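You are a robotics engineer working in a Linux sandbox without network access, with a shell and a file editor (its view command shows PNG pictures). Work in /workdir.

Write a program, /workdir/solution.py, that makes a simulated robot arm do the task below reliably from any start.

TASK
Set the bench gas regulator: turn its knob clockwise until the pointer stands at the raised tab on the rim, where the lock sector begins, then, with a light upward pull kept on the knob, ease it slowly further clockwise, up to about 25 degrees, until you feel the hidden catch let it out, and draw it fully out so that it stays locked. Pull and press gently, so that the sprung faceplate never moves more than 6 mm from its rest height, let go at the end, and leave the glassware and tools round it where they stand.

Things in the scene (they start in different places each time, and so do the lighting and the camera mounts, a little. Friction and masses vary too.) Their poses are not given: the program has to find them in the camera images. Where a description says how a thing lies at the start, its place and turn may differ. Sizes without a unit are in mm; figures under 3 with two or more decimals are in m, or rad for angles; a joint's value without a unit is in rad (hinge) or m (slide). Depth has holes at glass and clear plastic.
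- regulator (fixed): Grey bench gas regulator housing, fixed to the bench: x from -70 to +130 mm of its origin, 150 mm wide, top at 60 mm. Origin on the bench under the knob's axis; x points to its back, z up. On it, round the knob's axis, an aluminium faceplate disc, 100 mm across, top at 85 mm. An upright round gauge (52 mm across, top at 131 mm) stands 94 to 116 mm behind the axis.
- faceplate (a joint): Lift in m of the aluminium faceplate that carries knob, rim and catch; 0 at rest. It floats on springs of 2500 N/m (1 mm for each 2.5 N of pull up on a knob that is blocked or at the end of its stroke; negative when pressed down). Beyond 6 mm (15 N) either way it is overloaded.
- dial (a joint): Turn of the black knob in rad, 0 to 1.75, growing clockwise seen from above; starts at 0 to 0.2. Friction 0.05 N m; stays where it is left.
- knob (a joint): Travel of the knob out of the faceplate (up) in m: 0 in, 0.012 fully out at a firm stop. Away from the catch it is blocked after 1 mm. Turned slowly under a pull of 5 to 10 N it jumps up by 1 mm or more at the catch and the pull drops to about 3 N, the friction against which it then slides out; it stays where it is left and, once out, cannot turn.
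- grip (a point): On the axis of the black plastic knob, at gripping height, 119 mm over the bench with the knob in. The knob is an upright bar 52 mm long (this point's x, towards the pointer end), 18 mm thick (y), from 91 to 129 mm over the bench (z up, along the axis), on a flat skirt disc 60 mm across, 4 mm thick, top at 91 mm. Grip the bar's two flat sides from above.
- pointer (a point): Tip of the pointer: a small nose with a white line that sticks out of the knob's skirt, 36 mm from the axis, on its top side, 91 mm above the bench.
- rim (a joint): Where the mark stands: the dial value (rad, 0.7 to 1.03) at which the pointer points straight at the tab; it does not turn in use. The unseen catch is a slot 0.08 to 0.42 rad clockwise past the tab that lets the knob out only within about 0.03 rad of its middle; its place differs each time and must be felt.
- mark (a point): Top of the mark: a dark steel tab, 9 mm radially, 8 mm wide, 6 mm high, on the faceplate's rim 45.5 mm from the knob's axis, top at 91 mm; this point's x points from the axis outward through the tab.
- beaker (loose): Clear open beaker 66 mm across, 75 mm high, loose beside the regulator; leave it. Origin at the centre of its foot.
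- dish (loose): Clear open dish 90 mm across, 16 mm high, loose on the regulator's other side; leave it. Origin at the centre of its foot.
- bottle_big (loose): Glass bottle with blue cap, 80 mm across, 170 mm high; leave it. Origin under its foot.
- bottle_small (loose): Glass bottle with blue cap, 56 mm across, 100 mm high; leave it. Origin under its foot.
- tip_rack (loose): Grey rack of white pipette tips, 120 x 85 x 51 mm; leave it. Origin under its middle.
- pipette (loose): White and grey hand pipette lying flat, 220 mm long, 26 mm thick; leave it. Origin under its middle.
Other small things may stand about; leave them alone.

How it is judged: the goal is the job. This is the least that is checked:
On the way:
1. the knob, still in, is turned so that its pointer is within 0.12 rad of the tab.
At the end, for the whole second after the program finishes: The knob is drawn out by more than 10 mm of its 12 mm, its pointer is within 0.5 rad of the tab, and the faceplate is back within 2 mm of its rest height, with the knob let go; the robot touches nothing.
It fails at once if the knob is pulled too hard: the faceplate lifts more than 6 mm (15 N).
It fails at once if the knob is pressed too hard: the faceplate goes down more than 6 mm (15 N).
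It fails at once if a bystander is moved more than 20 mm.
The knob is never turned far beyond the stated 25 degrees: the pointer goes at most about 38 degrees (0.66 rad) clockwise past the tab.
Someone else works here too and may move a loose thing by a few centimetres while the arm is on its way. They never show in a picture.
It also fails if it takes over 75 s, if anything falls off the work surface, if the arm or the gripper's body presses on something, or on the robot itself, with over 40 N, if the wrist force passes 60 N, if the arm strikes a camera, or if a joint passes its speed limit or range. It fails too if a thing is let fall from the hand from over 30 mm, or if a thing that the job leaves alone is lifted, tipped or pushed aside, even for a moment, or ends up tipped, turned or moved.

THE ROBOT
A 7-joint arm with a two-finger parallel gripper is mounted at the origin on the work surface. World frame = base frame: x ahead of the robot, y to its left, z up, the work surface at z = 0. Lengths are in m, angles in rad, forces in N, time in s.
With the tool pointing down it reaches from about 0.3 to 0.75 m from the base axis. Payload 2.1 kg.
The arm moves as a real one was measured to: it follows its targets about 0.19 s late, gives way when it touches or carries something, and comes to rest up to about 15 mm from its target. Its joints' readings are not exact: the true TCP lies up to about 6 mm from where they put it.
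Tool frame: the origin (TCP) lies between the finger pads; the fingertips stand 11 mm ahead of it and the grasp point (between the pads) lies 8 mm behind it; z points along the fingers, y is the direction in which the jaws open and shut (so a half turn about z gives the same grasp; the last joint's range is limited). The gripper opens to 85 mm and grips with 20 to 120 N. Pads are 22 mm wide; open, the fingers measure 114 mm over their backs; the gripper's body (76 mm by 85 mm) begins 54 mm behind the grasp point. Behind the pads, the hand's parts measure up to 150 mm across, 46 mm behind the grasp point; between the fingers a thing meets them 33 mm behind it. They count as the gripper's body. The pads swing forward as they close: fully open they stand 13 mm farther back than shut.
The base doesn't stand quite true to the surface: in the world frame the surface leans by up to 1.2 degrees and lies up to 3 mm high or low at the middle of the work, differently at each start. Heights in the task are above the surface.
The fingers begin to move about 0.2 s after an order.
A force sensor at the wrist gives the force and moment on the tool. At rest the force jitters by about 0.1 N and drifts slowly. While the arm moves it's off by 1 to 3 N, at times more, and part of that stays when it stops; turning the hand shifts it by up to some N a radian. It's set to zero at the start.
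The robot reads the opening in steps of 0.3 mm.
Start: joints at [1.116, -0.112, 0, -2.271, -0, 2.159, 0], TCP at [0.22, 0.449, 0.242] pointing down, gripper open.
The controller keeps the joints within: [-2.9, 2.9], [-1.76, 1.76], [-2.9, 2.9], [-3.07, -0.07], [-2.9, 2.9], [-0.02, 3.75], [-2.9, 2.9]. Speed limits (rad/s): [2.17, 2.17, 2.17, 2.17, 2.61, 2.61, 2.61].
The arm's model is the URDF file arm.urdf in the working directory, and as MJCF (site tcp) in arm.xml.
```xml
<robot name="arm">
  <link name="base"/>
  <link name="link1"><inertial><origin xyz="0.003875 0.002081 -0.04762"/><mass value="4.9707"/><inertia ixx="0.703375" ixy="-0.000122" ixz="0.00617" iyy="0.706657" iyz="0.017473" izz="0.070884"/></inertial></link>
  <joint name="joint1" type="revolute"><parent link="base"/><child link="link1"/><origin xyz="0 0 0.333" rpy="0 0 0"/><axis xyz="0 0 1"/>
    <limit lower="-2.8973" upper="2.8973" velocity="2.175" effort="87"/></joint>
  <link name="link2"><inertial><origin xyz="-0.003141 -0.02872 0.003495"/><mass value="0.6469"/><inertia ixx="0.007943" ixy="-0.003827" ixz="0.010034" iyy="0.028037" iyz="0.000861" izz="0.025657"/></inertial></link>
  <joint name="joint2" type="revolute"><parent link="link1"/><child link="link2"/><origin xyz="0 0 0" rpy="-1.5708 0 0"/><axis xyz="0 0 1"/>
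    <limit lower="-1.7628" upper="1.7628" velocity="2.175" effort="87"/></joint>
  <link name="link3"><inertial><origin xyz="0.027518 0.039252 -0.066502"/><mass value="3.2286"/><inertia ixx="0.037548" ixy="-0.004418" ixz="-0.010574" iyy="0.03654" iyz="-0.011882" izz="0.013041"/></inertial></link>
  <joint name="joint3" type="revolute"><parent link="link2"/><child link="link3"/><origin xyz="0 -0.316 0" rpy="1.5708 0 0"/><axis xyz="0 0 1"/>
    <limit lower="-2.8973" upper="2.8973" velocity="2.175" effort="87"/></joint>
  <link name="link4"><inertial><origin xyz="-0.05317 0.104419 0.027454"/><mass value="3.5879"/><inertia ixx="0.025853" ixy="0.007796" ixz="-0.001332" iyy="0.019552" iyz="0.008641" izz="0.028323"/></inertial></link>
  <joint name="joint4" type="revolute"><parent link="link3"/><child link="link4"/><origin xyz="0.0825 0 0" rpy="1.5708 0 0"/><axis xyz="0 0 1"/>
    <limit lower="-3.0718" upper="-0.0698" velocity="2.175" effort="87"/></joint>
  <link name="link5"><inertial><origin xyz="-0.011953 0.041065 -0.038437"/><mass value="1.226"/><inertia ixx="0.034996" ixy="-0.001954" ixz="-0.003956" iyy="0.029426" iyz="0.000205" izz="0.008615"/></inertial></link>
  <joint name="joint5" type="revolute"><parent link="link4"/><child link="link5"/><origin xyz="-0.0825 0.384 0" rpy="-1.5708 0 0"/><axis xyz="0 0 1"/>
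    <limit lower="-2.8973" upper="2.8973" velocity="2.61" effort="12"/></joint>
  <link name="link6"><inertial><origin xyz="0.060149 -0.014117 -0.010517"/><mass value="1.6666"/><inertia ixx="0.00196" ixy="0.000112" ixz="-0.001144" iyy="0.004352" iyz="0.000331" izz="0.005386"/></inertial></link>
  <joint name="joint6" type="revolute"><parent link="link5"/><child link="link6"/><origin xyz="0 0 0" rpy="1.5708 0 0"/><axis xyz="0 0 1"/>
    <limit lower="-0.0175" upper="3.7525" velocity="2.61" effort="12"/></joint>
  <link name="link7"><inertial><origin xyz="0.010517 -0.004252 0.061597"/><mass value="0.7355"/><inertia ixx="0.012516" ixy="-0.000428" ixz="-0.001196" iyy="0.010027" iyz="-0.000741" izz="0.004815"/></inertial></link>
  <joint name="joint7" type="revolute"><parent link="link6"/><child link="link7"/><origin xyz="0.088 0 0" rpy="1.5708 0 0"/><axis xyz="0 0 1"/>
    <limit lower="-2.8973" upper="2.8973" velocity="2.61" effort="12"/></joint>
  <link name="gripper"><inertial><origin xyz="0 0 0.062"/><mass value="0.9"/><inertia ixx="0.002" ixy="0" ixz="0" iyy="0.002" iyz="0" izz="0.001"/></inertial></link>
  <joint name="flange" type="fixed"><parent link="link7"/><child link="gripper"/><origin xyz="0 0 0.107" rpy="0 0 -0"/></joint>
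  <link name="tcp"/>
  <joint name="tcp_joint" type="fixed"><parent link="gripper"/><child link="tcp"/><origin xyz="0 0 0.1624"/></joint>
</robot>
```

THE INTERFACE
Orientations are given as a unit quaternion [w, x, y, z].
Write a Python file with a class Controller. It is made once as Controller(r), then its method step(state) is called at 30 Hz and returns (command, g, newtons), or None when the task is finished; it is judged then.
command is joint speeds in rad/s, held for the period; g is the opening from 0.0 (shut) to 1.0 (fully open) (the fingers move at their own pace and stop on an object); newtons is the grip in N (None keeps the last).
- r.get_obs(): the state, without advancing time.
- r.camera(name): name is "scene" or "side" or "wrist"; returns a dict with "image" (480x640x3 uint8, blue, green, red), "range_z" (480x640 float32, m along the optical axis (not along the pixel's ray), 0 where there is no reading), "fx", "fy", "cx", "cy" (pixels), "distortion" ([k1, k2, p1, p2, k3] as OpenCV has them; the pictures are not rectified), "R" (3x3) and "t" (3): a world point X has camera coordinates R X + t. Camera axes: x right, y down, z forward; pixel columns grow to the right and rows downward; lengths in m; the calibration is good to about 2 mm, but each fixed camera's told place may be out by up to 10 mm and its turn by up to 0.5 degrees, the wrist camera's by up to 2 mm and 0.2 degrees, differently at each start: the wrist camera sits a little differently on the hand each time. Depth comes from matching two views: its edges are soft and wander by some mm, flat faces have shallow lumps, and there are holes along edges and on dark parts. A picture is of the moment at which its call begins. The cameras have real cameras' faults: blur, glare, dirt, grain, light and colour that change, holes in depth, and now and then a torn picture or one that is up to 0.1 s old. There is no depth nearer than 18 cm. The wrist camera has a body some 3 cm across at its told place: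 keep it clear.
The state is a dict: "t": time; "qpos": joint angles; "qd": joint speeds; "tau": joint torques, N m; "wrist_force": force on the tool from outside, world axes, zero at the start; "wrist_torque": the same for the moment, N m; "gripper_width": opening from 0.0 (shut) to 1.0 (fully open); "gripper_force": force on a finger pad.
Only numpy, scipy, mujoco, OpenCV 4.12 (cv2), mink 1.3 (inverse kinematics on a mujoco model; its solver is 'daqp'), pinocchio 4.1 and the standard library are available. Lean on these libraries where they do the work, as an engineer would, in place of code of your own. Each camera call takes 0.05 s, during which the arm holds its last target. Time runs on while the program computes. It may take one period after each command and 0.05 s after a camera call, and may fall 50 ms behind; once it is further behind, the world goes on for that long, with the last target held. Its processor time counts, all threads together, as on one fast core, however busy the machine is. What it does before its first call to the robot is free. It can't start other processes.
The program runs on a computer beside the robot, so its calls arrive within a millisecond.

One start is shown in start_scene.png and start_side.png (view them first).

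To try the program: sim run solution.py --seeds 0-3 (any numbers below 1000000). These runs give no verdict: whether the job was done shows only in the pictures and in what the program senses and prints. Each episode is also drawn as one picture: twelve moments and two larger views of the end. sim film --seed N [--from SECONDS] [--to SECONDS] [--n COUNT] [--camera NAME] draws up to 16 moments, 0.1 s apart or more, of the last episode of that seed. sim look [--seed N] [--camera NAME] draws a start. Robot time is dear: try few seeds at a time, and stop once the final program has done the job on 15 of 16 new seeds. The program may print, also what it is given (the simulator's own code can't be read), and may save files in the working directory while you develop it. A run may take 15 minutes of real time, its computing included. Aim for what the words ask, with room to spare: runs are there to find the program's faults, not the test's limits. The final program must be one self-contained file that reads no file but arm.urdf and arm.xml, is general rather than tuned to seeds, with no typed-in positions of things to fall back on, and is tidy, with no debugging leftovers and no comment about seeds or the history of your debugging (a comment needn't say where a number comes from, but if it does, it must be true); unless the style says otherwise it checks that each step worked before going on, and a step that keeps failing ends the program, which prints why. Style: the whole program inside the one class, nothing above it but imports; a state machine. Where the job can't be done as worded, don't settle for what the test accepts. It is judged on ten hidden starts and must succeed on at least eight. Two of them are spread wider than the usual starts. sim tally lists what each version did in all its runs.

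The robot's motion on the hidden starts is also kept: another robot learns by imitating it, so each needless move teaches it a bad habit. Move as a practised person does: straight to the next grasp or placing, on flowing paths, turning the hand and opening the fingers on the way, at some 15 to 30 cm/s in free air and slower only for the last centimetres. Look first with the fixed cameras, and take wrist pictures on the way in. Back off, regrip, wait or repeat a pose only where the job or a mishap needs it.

View /workdir/start_scene.png

View /workdir/start_side.png

```bash
cd /workdir; ls -la; cat arm.xml; sim --help; sim run --help; sim look --help; sim film --help; nproc
```

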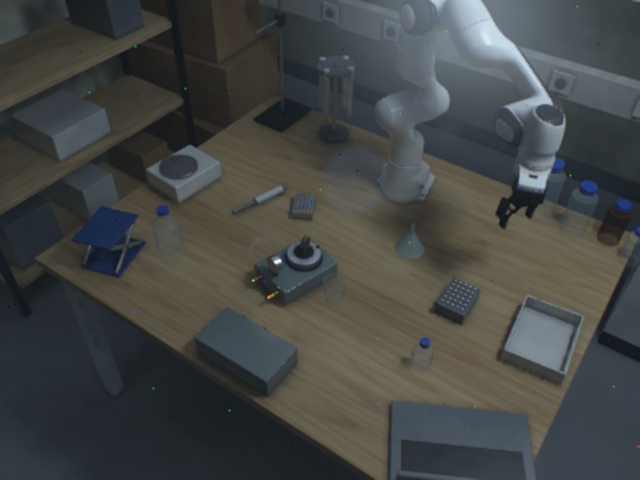

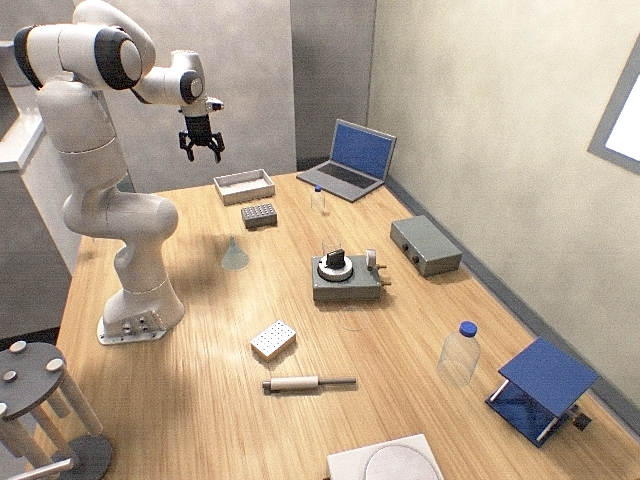

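```text
total 964
drwxr-xr-x  3 agent agent   4096 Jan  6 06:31 .
drwxr-xr-x 23 root  root    4096 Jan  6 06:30 ..
-rw-r--r--  1 agent agent   3563 Jan  1  1970 arm.urdf
-rw-r--r--  1 agent agent   2532 Jan  1  1970 arm.xml
drwxr-xr-x  2 agent agent   4096 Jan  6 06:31 pics
-rw-r--r--  1 agent agent 334159 Jan  1  1970 start_scene.png
-rw-r--r--  1 agent agent 629826 Jan  1  1970 start_side.png
<mujoco model="arm">
  <compiler angle="radian" eulerseq="XYZ"/>
  <worldbody>
    <body name="link1" pos="0 0 0.333" euler="0 0 0">
      <joint name="joint1" axis="0 0 1" range="-2.8973 2.8973" armature="0.175"/>
      <inertial pos="0.003875 0.002081 -0.04762" mass="4.9707" fullinertia="0.703375 0.706657 0.070884 -0.000122 0.00617 0.017473"/>
      <body name="link2" pos="0 0 0" euler="-1.5708 0 0">
        <joint name="joint2" axis="0 0 1" range="-1.7628 1.7628" armature="0.14"/>
        <inertial pos="-0.003141 -0.02872 0.003495" mass="0.6469" fullinertia="0.007943 0.028037 0.025657 -0.003827 0.010034 0.000861"/>
        <body name="link3" pos="0 -0.316 0" euler="1.5708 0 0">
          <joint name="joint3" axis="0 0 1" range="-2.8973 2.8973" armature="0.111"/>
          <inertial pos="0.027518 0.039252 -0.066502" mass="3.2286" fullinertia="0.037548 0.03654 0.013041 -0.004418 -0.010574 -0.011882"/>
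          <body name="link4" pos="0.0825 0 0" euler="1.5708 0 0">
            <joint name="joint4" axis="0 0 1" range="-3.0718 -0.0698" armature="0.136"/>
            <inertial pos="-0.05317 0.104419 0.027454" mass="3.5879" fullinertia="0.025853 0.019552 0.028323 0.007796 -0.001332 0.008641"/>
            <body name="link5" pos="-0.0825 0.384 0" euler="-1.5708 0 0">
              <joint name="joint5" axis="0 0 1" range="-2.8973 2.8973" armature="0.0451"/>
              <inertial pos="-0.011953 0.041065 -0.038437" mass="1.226" fullinertia="0.034996 0.029426 0.008615 -0.001954 -0.003956 0.000205"/>
              <body name="link6" pos="0 0 0" euler="1.5708 0 0">
                <joint name="joint6" axis="0 0 1" range="-0.0175 3.7525" armature="0.0313"/>
                <inertial pos="0.060149 -0.014117 -0.010517" mass="1.6666" fullinertia="0.00196 0.004352 0.005386 0.000112 -0.001144 0.000331"/>
                <body name="link7" pos="0.088 0 0" euler="1.5708 0 0">
                  <joint name="joint7" axis="0 0 1" range="-2.8973 2.8973" armature="0.0281"/>
                  <inertial pos="0.010517 -0.004252 0.061597" mass="0.7355" fullinertia="0.012516 0.010027 0.004815 -0.000428 -0.001196 -0.000741"/>
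                  <body name="gripper" pos="0 0 0.107" euler="0 0 -0">
                    <inertial pos="0 0 0.062" mass="0.9" diaginertia="0.002 0.002 0.001"/>
                    <site name="tcp" pos="0 0 0.1624"/>
                  </body>
                </body>
              </body>
            </body>
          </body>
        </body>
      </body>
    </body>
  </worldbody>
</mujoco>usage: sim [-h] {run,look,film,tally} ...

positional arguments:
  {run,look,film,tally}

options:
  -h, --help            show this help message and exit
usage: sim run [-h] [--seeds SEEDS] [--film] program

positional arguments:
  program

options:
  -h, --help     show this help message and exit
  --seeds SEEDS
  --film
usage: sim look [-h] [--seed SEED] [--camera CAMERA]

options:
  -h, --help       show this help message and exit
  --seed SEED
  --camera CAMERA
usage: sim film [-h] [--seed SEED] [--from START] [--to STOP] [--n N]
                [--camera CAMERA]

options:
  -h, --help       show this help message and exit
  --seed SEED
  --from START
  --to STOP
  --n N
  --camera CAMERA
4
```

```bash
cd /workdir; mkdir -p data; cat > grab.py <<'E'
import numpy as np, pickle, os, time
class Controller:
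    def __init__(s,r): s.r=r
    def step(s,st):
        d={n:s.r.camera(n) for n in ("scene","side","wrist")}
        d['state']=st
        k=len([f for f in os.listdir('data') if f.startswith('g')])
        pickle.dump(d,open(f'data/g{k}.pkl','wb'))
        print(k,st)
        for n in ("scene","side","wrist"):
            c=d[n]; print(n,c['fx'],c['fy'],c['cx'],c['cy'],c['distortion'],np.round(-np.array(c['R']).T@c['t'],3),np.round(c['R'],3).tolist())
        return None
E
sim run grab.py --seeds 0-1; ls data pics
```

```text
seed 0: ran (1.45 s)
  peaks (forces smoothed over 0.04 s; joint_speed as a share of its limit): {'wrist_N': 0.03, 'joint_speed': 0.0}
  printed:
    1 {'t': 0.0, 'qpos': array([ 1.11599289e+00, -1.12357131e-01,  1.52882484e-06, -2.26997651e+00,
           -3.83340180e-08,  2.15943887e+00,  1.33186004e-05]), 'qd': array([-0.00072898, -0.0004536 , -0.00074357, -0.00034858,  0.00031591,
            0.00099064,  0.00016944]), 'tau': array([ -0.14741331, -26.24463394,  -0.25012284,  22.14245848,
             0.57348179,   2.36526805,  -0.03606663]), 'wrist_force': array([0., 0., 0.]), 'wrist_torque': array([-0.00377916, -0.0024445 , -0.00568445]), 'gripper_force': 0.0, 'gripper_width': 0.9985011709601873}
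    scene 612.0666666666666 611.2933333333333 318.9666666666667 246.05999999999997 [0. 0. 0. 0. 0.] [1.542 0.682 1.395] [[-0.55, 0.835, 0.02], [0.594, 0.409, -0.693], [-0.587, -0.369, -0.721]]
    side 396.5 396.5 321.0 250.4 [0.0362 0.     0.     0.     0.    ] [ 0.18  -0.893  0.794] [[0.94, -0.342, -0.001], [-0.204, -0.558, -0.804], [0.275, 0.756, -0.594]]
    wrist 422.1333333333333 422.1333333333333 316.56666666666666 239.63333333333333 [0.043 0.    0.    0.    0.   ] [0.209 0.368 0.375] [[-0.898, 0.439, -0.0], [0.418, 0.855, 0.308], [0.136, 0.277, -0.951]]
seed 1: ran (1.45 s)
  peaks (forces smoothed over 0.04 s; joint_speed as a share of its limit): {'wrist_N': 0.03, 'joint_speed': 0.0}
  printed:
    0 {'t': 0.0, 'qpos': array([ 1.11600150e+00, -1.12337511e-01,  1.46572355e-06, -2.26998213e+00,
            1.97387981e-06,  2.15946722e+00, -3.28892981e-06]), 'qd': array([-0.00058153, -0.00025953,  0.00083402,  0.00026314,  0.00031336,
            0.00063485,  0.00038031]), 'tau': array([ -0.40904164, -25.77505057,  -0.52755208,  22.315457  ,
             0.59067001,   2.40873825,  -0.03486287]), 'wrist_force': array([0., 0., 0.]), 'wrist_torque': array([ 0.00560948, -0.01283422,  0.00379714]), 'gripper_force': 0.0, 'gripper_width': 0.9985011709601873}
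    scene 612.0666666666666 611.2933333333333 318.9666666666667 246.05999999999997 [0. 0. 0. 0. 0.] [1.568 0.676 1.326] [[-0.536, 0.844, 0.015], [0.588, 0.386, -0.71], [-0.605, -0.372, -0.704]]
    side 396.5 396.5 321.0 250.4 [0.0362 0.     0.     0.     0.    ] [ 0.193 -0.869  0.823] [[0.931, -0.364, -0.038], [-0.253, -0.567, -0.784], [0.264, 0.739, -0.619]]
    wrist 422.1333333333333 422.1333333333333 316.56666666666666 239.63333333333333 [0.043 0.    0.    0.    0.   ] [0.209 0.368 0.375] [[-0.898, 0.439, -0.0], [0.418, 0.855, 0.308], [0.136, 0.277, -0.951]]
2 run
data:
g0.pkl
g1.pkl

pics:
```

```bash
cd /workdir; cat > grab.py <<'E'
import numpy as np, pickle, os, time
class Controller:
    def __init__(s,r): s.r=r
    def step(s,st):
        d={n:s.r.camera(n) for n in ("scene","side","wrist")}
        d['state']=st
        k=int(abs(d['scene']['t'][0])*1e6)
        pickle.dump(d,open(f'data/g{k}.pkl','wb'))
        print(k)
        return None
E
sim run grab.py --seeds 2-11 | grep -v peaks; ls pics
cat > v.py <<'E'
import pickle,glob,cv2,numpy as np
fs=sorted(glob.glob('data/g*.pkl'))
for cam in('scene','side'):
    ims=[cv2.resize(pickle.load(open(f,'rb'))[cam]['image'],(480,360)) for f in fs[:12]]
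    cv2.imwrite(f'pics/all_{cam}.png',np.vstack([np.hstack(ims[i:i+4]) for i in (0,4,8)]))
d=pickle.load(open(fs[0],'rb'))
out=[]
for cam in('scene','side','wrist'):
    z=d[cam]['range_z']; c=cv2.applyColorMap(((z*1000)%256).astype(np.uint8),cv2.COLORMAP_JET); c[z==0]=0
    out.append(np.vstack([d[cam]['image'],c]))
cv2.imwrite('pics/d.png',np.hstack(out))
E
python v.py
```

View /workdir/pics/all_side.png

View /workdir/pics/d.png

```text
seed 2: ran (1.45 s)
  printed:
    269018
seed 3: ran (1.45 s)
  printed:
    282288
seed 4: ran (1.45 s)
  printed:
    234961
seed 5: ran (1.45 s)
  printed:
    297041
seed 6: ran (1.45 s)
  printed:
    258399
seed 7: ran (1.45 s)
  printed:
    259380
seed 8: ran (1.45 s)
  printed:
    273712
seed 9: ran (1.45 s)
  printed:
    262773
seed 10: ran (1.45 s)
  printed:
    261490
seed 11: ran (1.45 s)
  printed:
    265052
10 run
```

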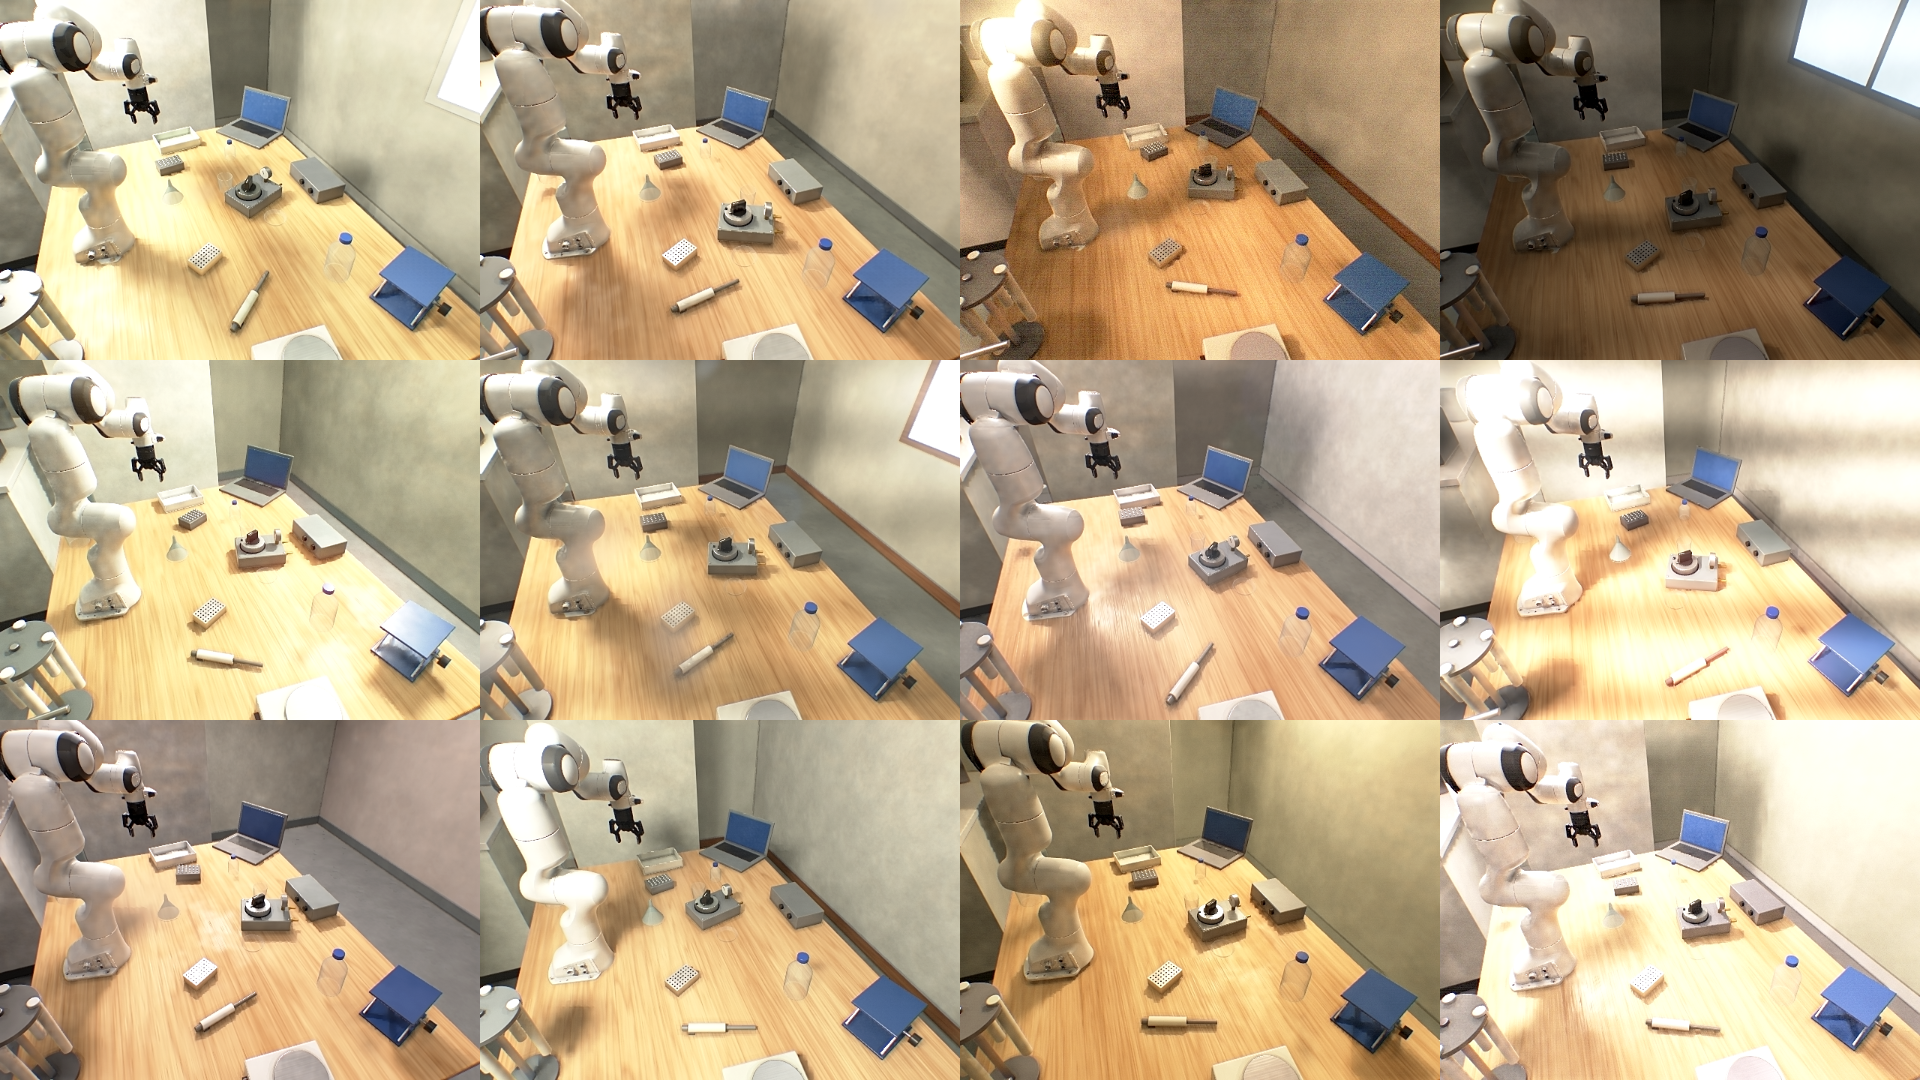

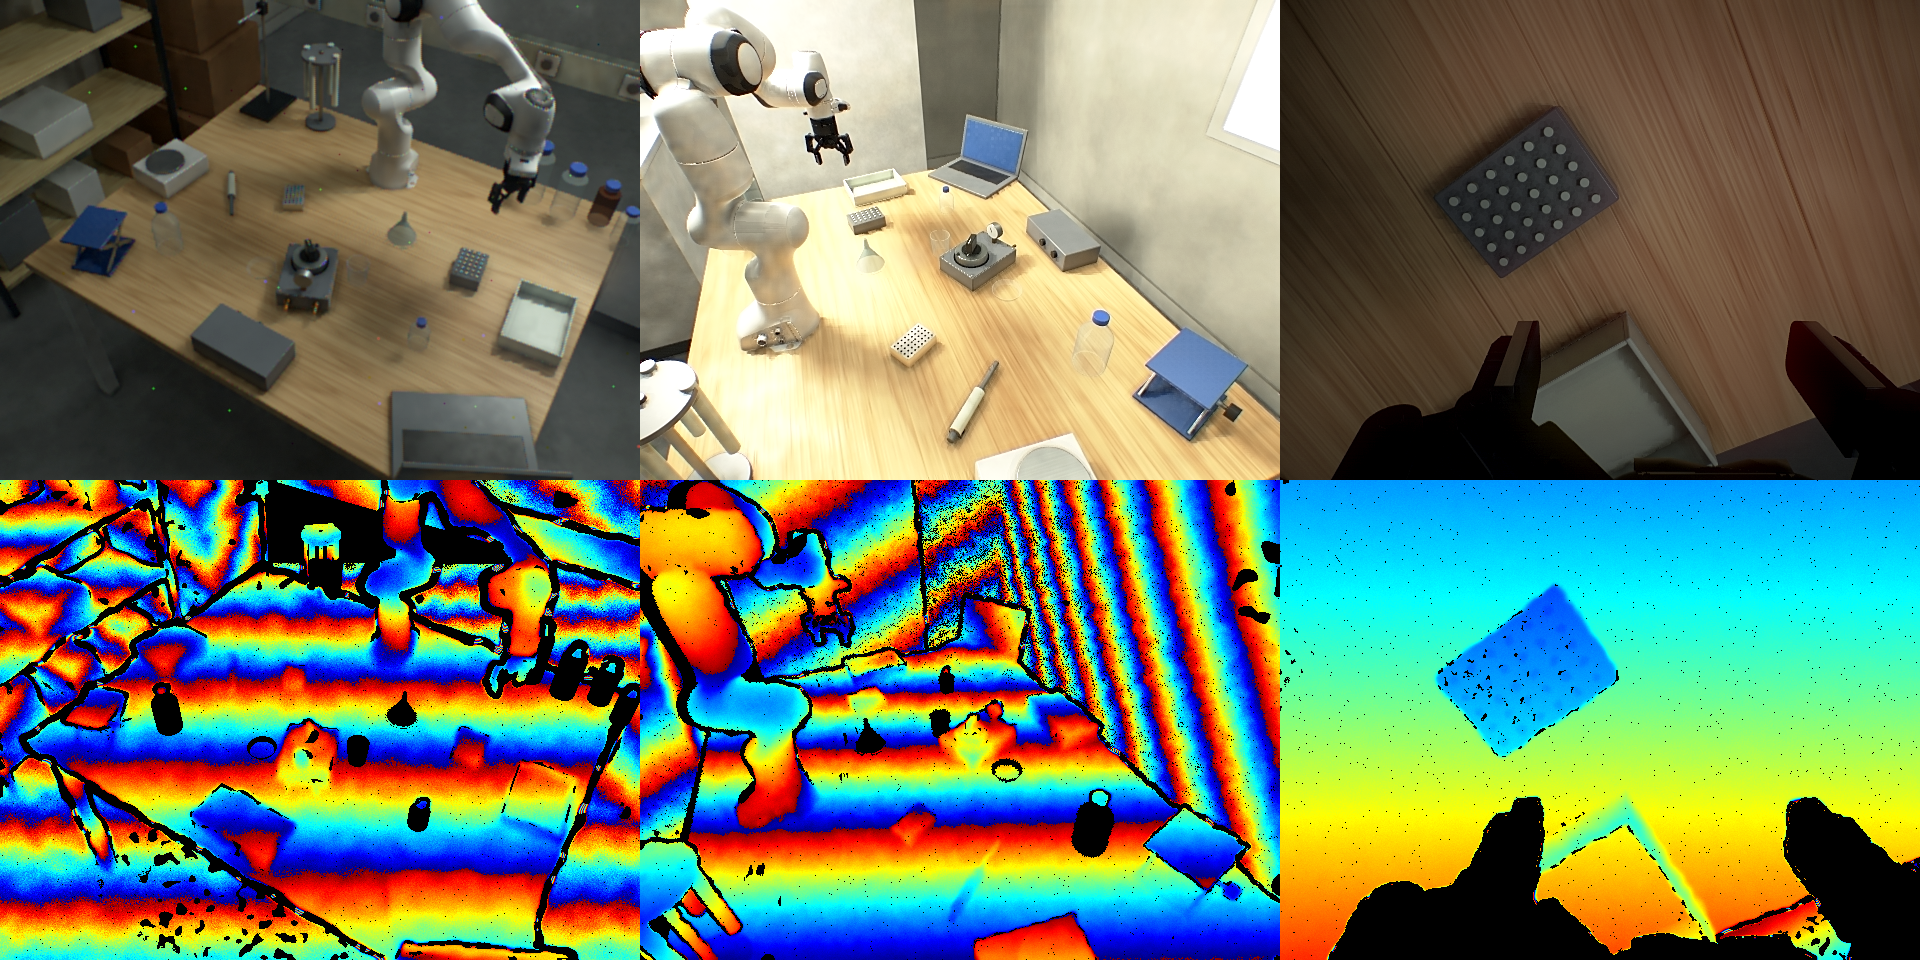

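```bash
cd /workdir; cat > v2.py <<'E'
import pickle,glob,cv2,numpy as np
fs=sorted(glob.glob('data/g*.pkl'))
def cloud(c):
    v,u=np.mgrid[:480,:640]; z=c['range_z']; m=z>0
    K=np.array([[c['fx'],0,c['cx']],[0,c['fy'],c['cy']],[0,0,1]])
    n=cv2.undistortPoints(np.c_[u[m],v[m]].astype(np.float32)[:,None],K,np.array(c['distortion']))[:,0]
    P=np.c_[n*z[m][:,None],z[m]]
    return (P-c['t'])@np.array(c['R'])
rows=[]
for f in fs[:6]:
    d=pickle.load(open(f,'rb')); o=[]
    for cam in('scene','side'):
        P=cloud(d[cam]); H=np.full((200,160),-1.)
        i=((P[:,1]+.5)/.005).astype(int); j=((P[:,0]-.15)/.005).astype(int); m=(i>=0)&(i<200)&(j>=0)&(j<160)&(P[:,2]<.2)
        np.maximum.at(H,(i[m],j[m]),P[m,2])
        c=cv2.applyColorMap(np.clip((H+.02)/.16*255,0,255).astype(np.uint8),cv2.COLORMAP_TURBO); c[H==-1]=0
        o.append(cv2.resize(c[::-1],None,fx=2,fy=2,interpolation=0))
    rows.append(np.vstack(o))
cv2.imwrite('pics/h.png',np.hstack(rows))
d=pickle.load(open(fs[1],'rb'))
cv2.imwrite('pics/z.png',cv2.resize(d['side']['image'][230:350,290:450],None,fx=6,fy=6,interpolation=cv2.INTER_CUBIC))
E
python v2.py
```

View /workdir/pics/h.png

View /workdir/pics/z.png

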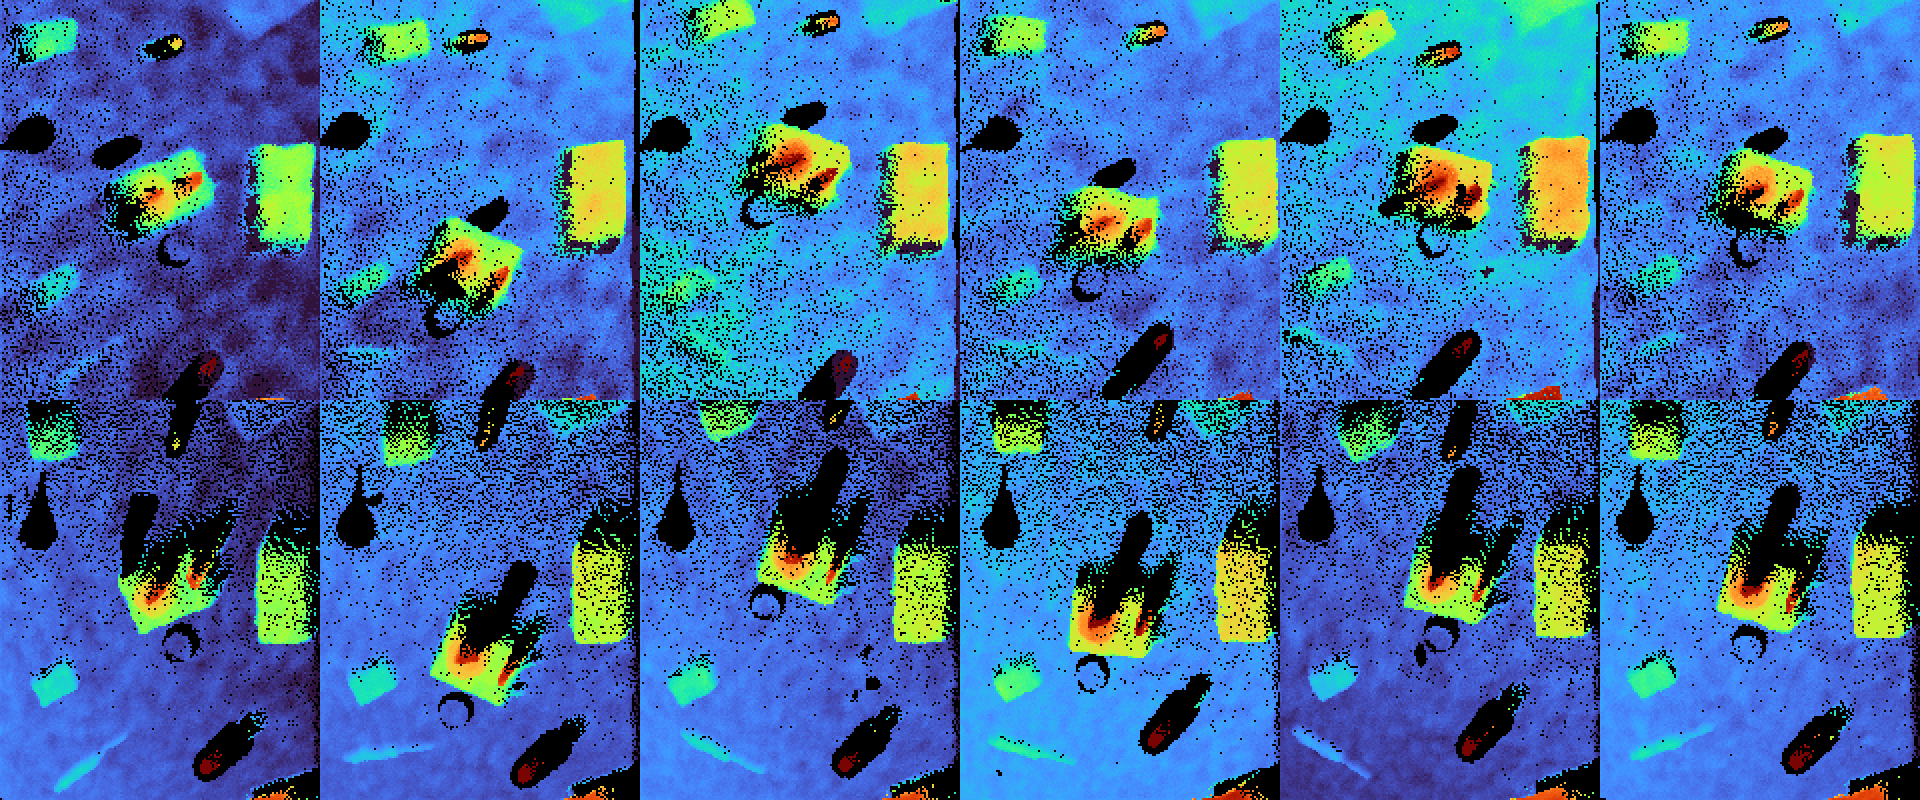

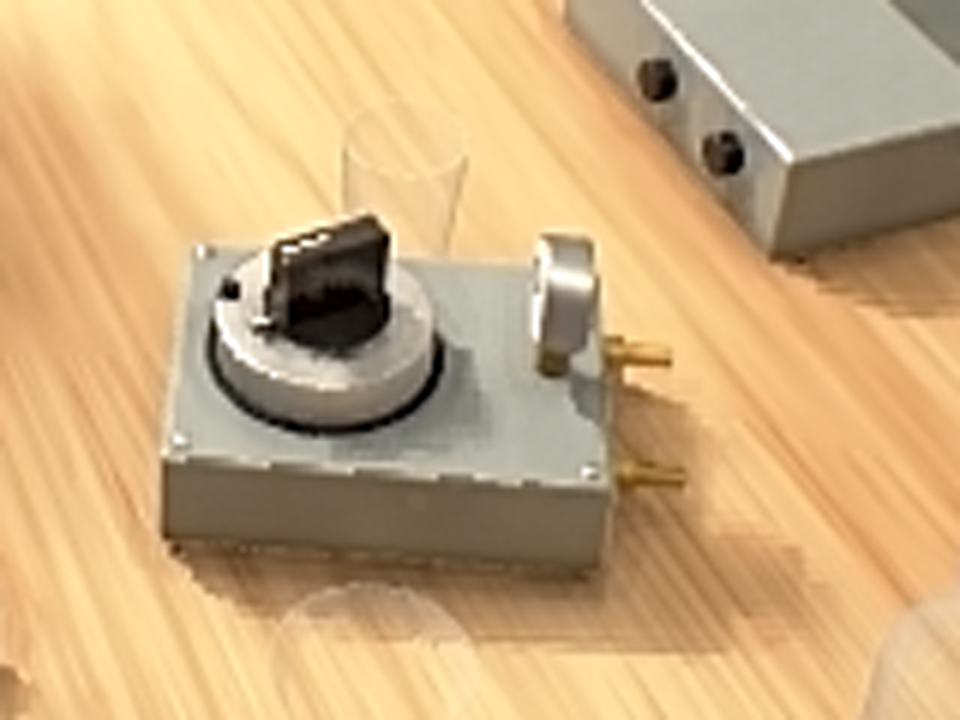

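```bash
cd /workdir; cat > coarse.py <<'E'
import pickle,glob,cv2,numpy as np,time
def lens(c): return np.array([[c['fx'],0,c['cx']],[0,c['fy'],c['cy']],[0,0,1.]]),np.asarray(c['distortion'],float)
def cloud(c,stride):
    z=c['range_z'][::stride,::stride]; v,u=np.nonzero(z>0)
    n=cv2.undistortPoints((np.c_[u,v]*stride).astype(np.float32)[:,None],*lens(c))[:,0]
    return (np.c_[n,np.ones(len(n))]*z[v,u][:,None]-c['t'])@np.asarray(c['R'])
def plane(P,bands):
    A=np.c_[P[:,:2],np.ones(len(P))]; co=np.array([0,0,np.median(P[:,2])])
    for b in bands:
        m=abs(P[:,2]-A@co)<b
        co=np.linalg.lstsq(A[m],P[m,2],rcond=None)[0]
    return co
def relief(x,y):
    h=np.where((abs(x-.03)<.1)&(abs(y)<.075),.06,0.)
    r=np.hypot(x,y)
    h[r<.05]=.085; h[r<.022]=.115
    h[(abs(x-.105)<.011)&(abs(y)<.026)]=.115
    return h
def locate(shots):
    cell=.005; lo=np.array([.1,-.65]); shape=(260,180)
    tot=np.zeros(shape); cnt=np.zeros(shape); planes=[]
    for c in shots:
        P=cloud(c,2); ij=np.floor((P[:,:2]-lo)/cell).astype(int)
        m=(ij>=0).all(1)&(ij<shape[::-1]).all(1)&(P[:,2]>-.05)&(P[:,2]<.2)
        P,ij=P[m],ij[m]
        co=plane(P[::5],(.03,.015,.008)); planes.append(co)
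        h=P[:,2]-P[:,:2]@co[:2]-co[2]
        H=np.full(shape,-1.); np.maximum.at(H,(ij[:,1],ij[:,0]),h)
        tot+=np.where(H>-1,H,0); cnt+=H>-1
    W=cnt.astype(np.float32); S=tot.astype(np.float32); Q=(tot**2/np.maximum(cnt,1)).astype(np.float32)
    n=32; y,x=np.mgrid[-n:n+1,-n:n+1]*cell
    res=[]
    cc=lambda a,b: cv2.filter2D(a,-1,b.astype(np.float32),borderType=cv2.BORDER_CONSTANT)
    for yaw in np.arange(-np.pi,np.pi,np.pi/24):
        u=x*np.cos(yaw)+y*np.sin(yaw); v=-x*np.sin(yaw)+y*np.cos(yaw)
        M=((abs(u-.03)<.12)&(abs(v)<.095))*1.; T=cv2.GaussianBlur(relief(u,v),(0,0),1.2)*M
        w=cc(W,M)
        cost=(cc(Q,M)-2*cc(S,T)+cc(W,T*T))/np.maximum(w,1); cost[w<.2*M.sum()]=1
        k=np.unravel_index(cost.argmin(),shape)
        res.append((np.sqrt(cost[k]),*(lo+(np.array(k[::-1])+.5)*cell),yaw))
    res=np.array(sorted(res)); 
    return res,np.mean(planes,0)
if __name__=='__main__':
  cv2.setNumThreads(1)
  for f in sorted(glob.glob('data/g*.pkl')):
    d=pickle.load(open(f,'rb')); t=time.time()
    res,pl=locate([d['scene'],d['side']]); t=time.time()-t
    b=res[0]; o=res[(abs((res[:,3]-b[3]+np.pi)%(2*np.pi)-np.pi)>.7)|(np.hypot(*(res[:,1:3]-b[1:3]).T)>.04)][0]
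    print(f,b.round(4),o.round(3),pl.round(4),round(t,2),[locate([d[k]])[0][0].round(3) for k in('scene','side')])
E
python coarse.py
```

```text
data/g0.pkl [0.0131 0.5375 0.0125 0.3927] [ 0.017  0.438 -0.633  3.011] [-0.0172  0.0006  0.0015] 0.42 [array([0.013, 0.542, 0.012, 0.393]), array([0.014, 0.538, 0.007, 0.393])]
data/g1.pkl [ 0.0121  0.5125 -0.1475 -0.3927] [ 0.016  0.422 -0.638  3.011] [-0.0053  0.0172  0.0053] 0.39 [array([ 0.014,  0.508, -0.142, -0.393]), array([ 0.011,  0.518, -0.147, -0.393])]
data/g234961.pkl [ 0.0132  0.5275  0.1025 -0.3927] [ 0.016  0.373 -0.633 -0.   ] [-0.017  -0.0021  0.0151] 0.37 [array([ 0.015,  0.528,  0.103, -0.393]), array([ 0.013,  0.532,  0.103, -0.393])]
data/g258399.pkl [ 0.015   0.5025 -0.0575 -0.1309] [ 0.016  0.442 -0.628  3.011] [-0.0084  0.0055  0.0121] 0.38 [array([ 0.015,  0.508, -0.052, -0.131]), array([ 0.013,  0.498, -0.057, -0.131])]
data/g259380.pkl [ 0.0133  0.5425  0.0475 -0.2618] [ 0.016  0.428 -0.612  3.011] [0.0073 0.0189 0.0024] 0.35 [array([ 0.013,  0.542,  0.047, -0.262]), array([ 0.014,  0.542,  0.042, -0.262])]
data/g261490.pkl [ 0.0168  0.5325  0.0275 -0.2618] [ 0.017  0.432 -0.612  3.011] [-0.0125  0.0136  0.0119] 0.35 [array([ 0.014,  0.542,  0.037, -0.393]), array([ 0.012,  0.528,  0.027, -0.262])]
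data/g262773.pkl [ 0.0142  0.5475 -0.0175  0.2618] [ 0.015  0.432 -0.622  3.011] [-0.0131  0.0006  0.0015] 0.38 [array([ 0.014,  0.552, -0.012,  0.262]), array([ 0.013,  0.432, -0.618,  3.011])]
data/g265052.pkl [ 0.0145  0.4675 -0.0625 -0.3927] [ 0.016  0.432 -0.638  3.011] [ 0.0073 -0.0039 -0.0056] 0.37 [array([ 0.015,  0.462, -0.068, -0.393]), array([ 0.013,  0.468, -0.052, -0.393])]
data/g269018.pkl [ 0.0147  0.5925  0.0075 -0.3927] [ 0.016  0.438 -0.612  3.011] [ 0.0057  0.0198 -0.005 ] 0.35 [array([ 0.014,  0.592,  0.007, -0.393]), array([ 0.014,  0.448, -0.608, -3.011])]
data/g273712.pkl [0.0159 0.4825 0.0975 0.2618] [ 0.016  0.438 -0.633  3.011] [-0.0049 -0.0055 -0.0007] 0.38 [array([0.014, 0.488, 0.103, 0.262]), array([ 0.013,  0.432, -0.633,  3.011])]
data/g282288.pkl [ 0.0138  0.5325 -0.0125  0.1309] [ 0.016  0.438 -0.628  3.011] [ 0.0223  0.0015 -0.0172] 0.36 [array([ 0.014,  0.538, -0.012,  0.131]), array([ 0.014,  0.532, -0.017,  0.131])]
data/g297041.pkl [ 0.0153  0.5575 -0.0075 -0.1309] [ 0.017  0.432 -0.638  3.011] [-0.0006  0.0183  0.0093] 0.37 [array([ 0.015,  0.562, -0.012, -0.131]), array([ 0.014,  0.552,  0.002, -0.262])]
```

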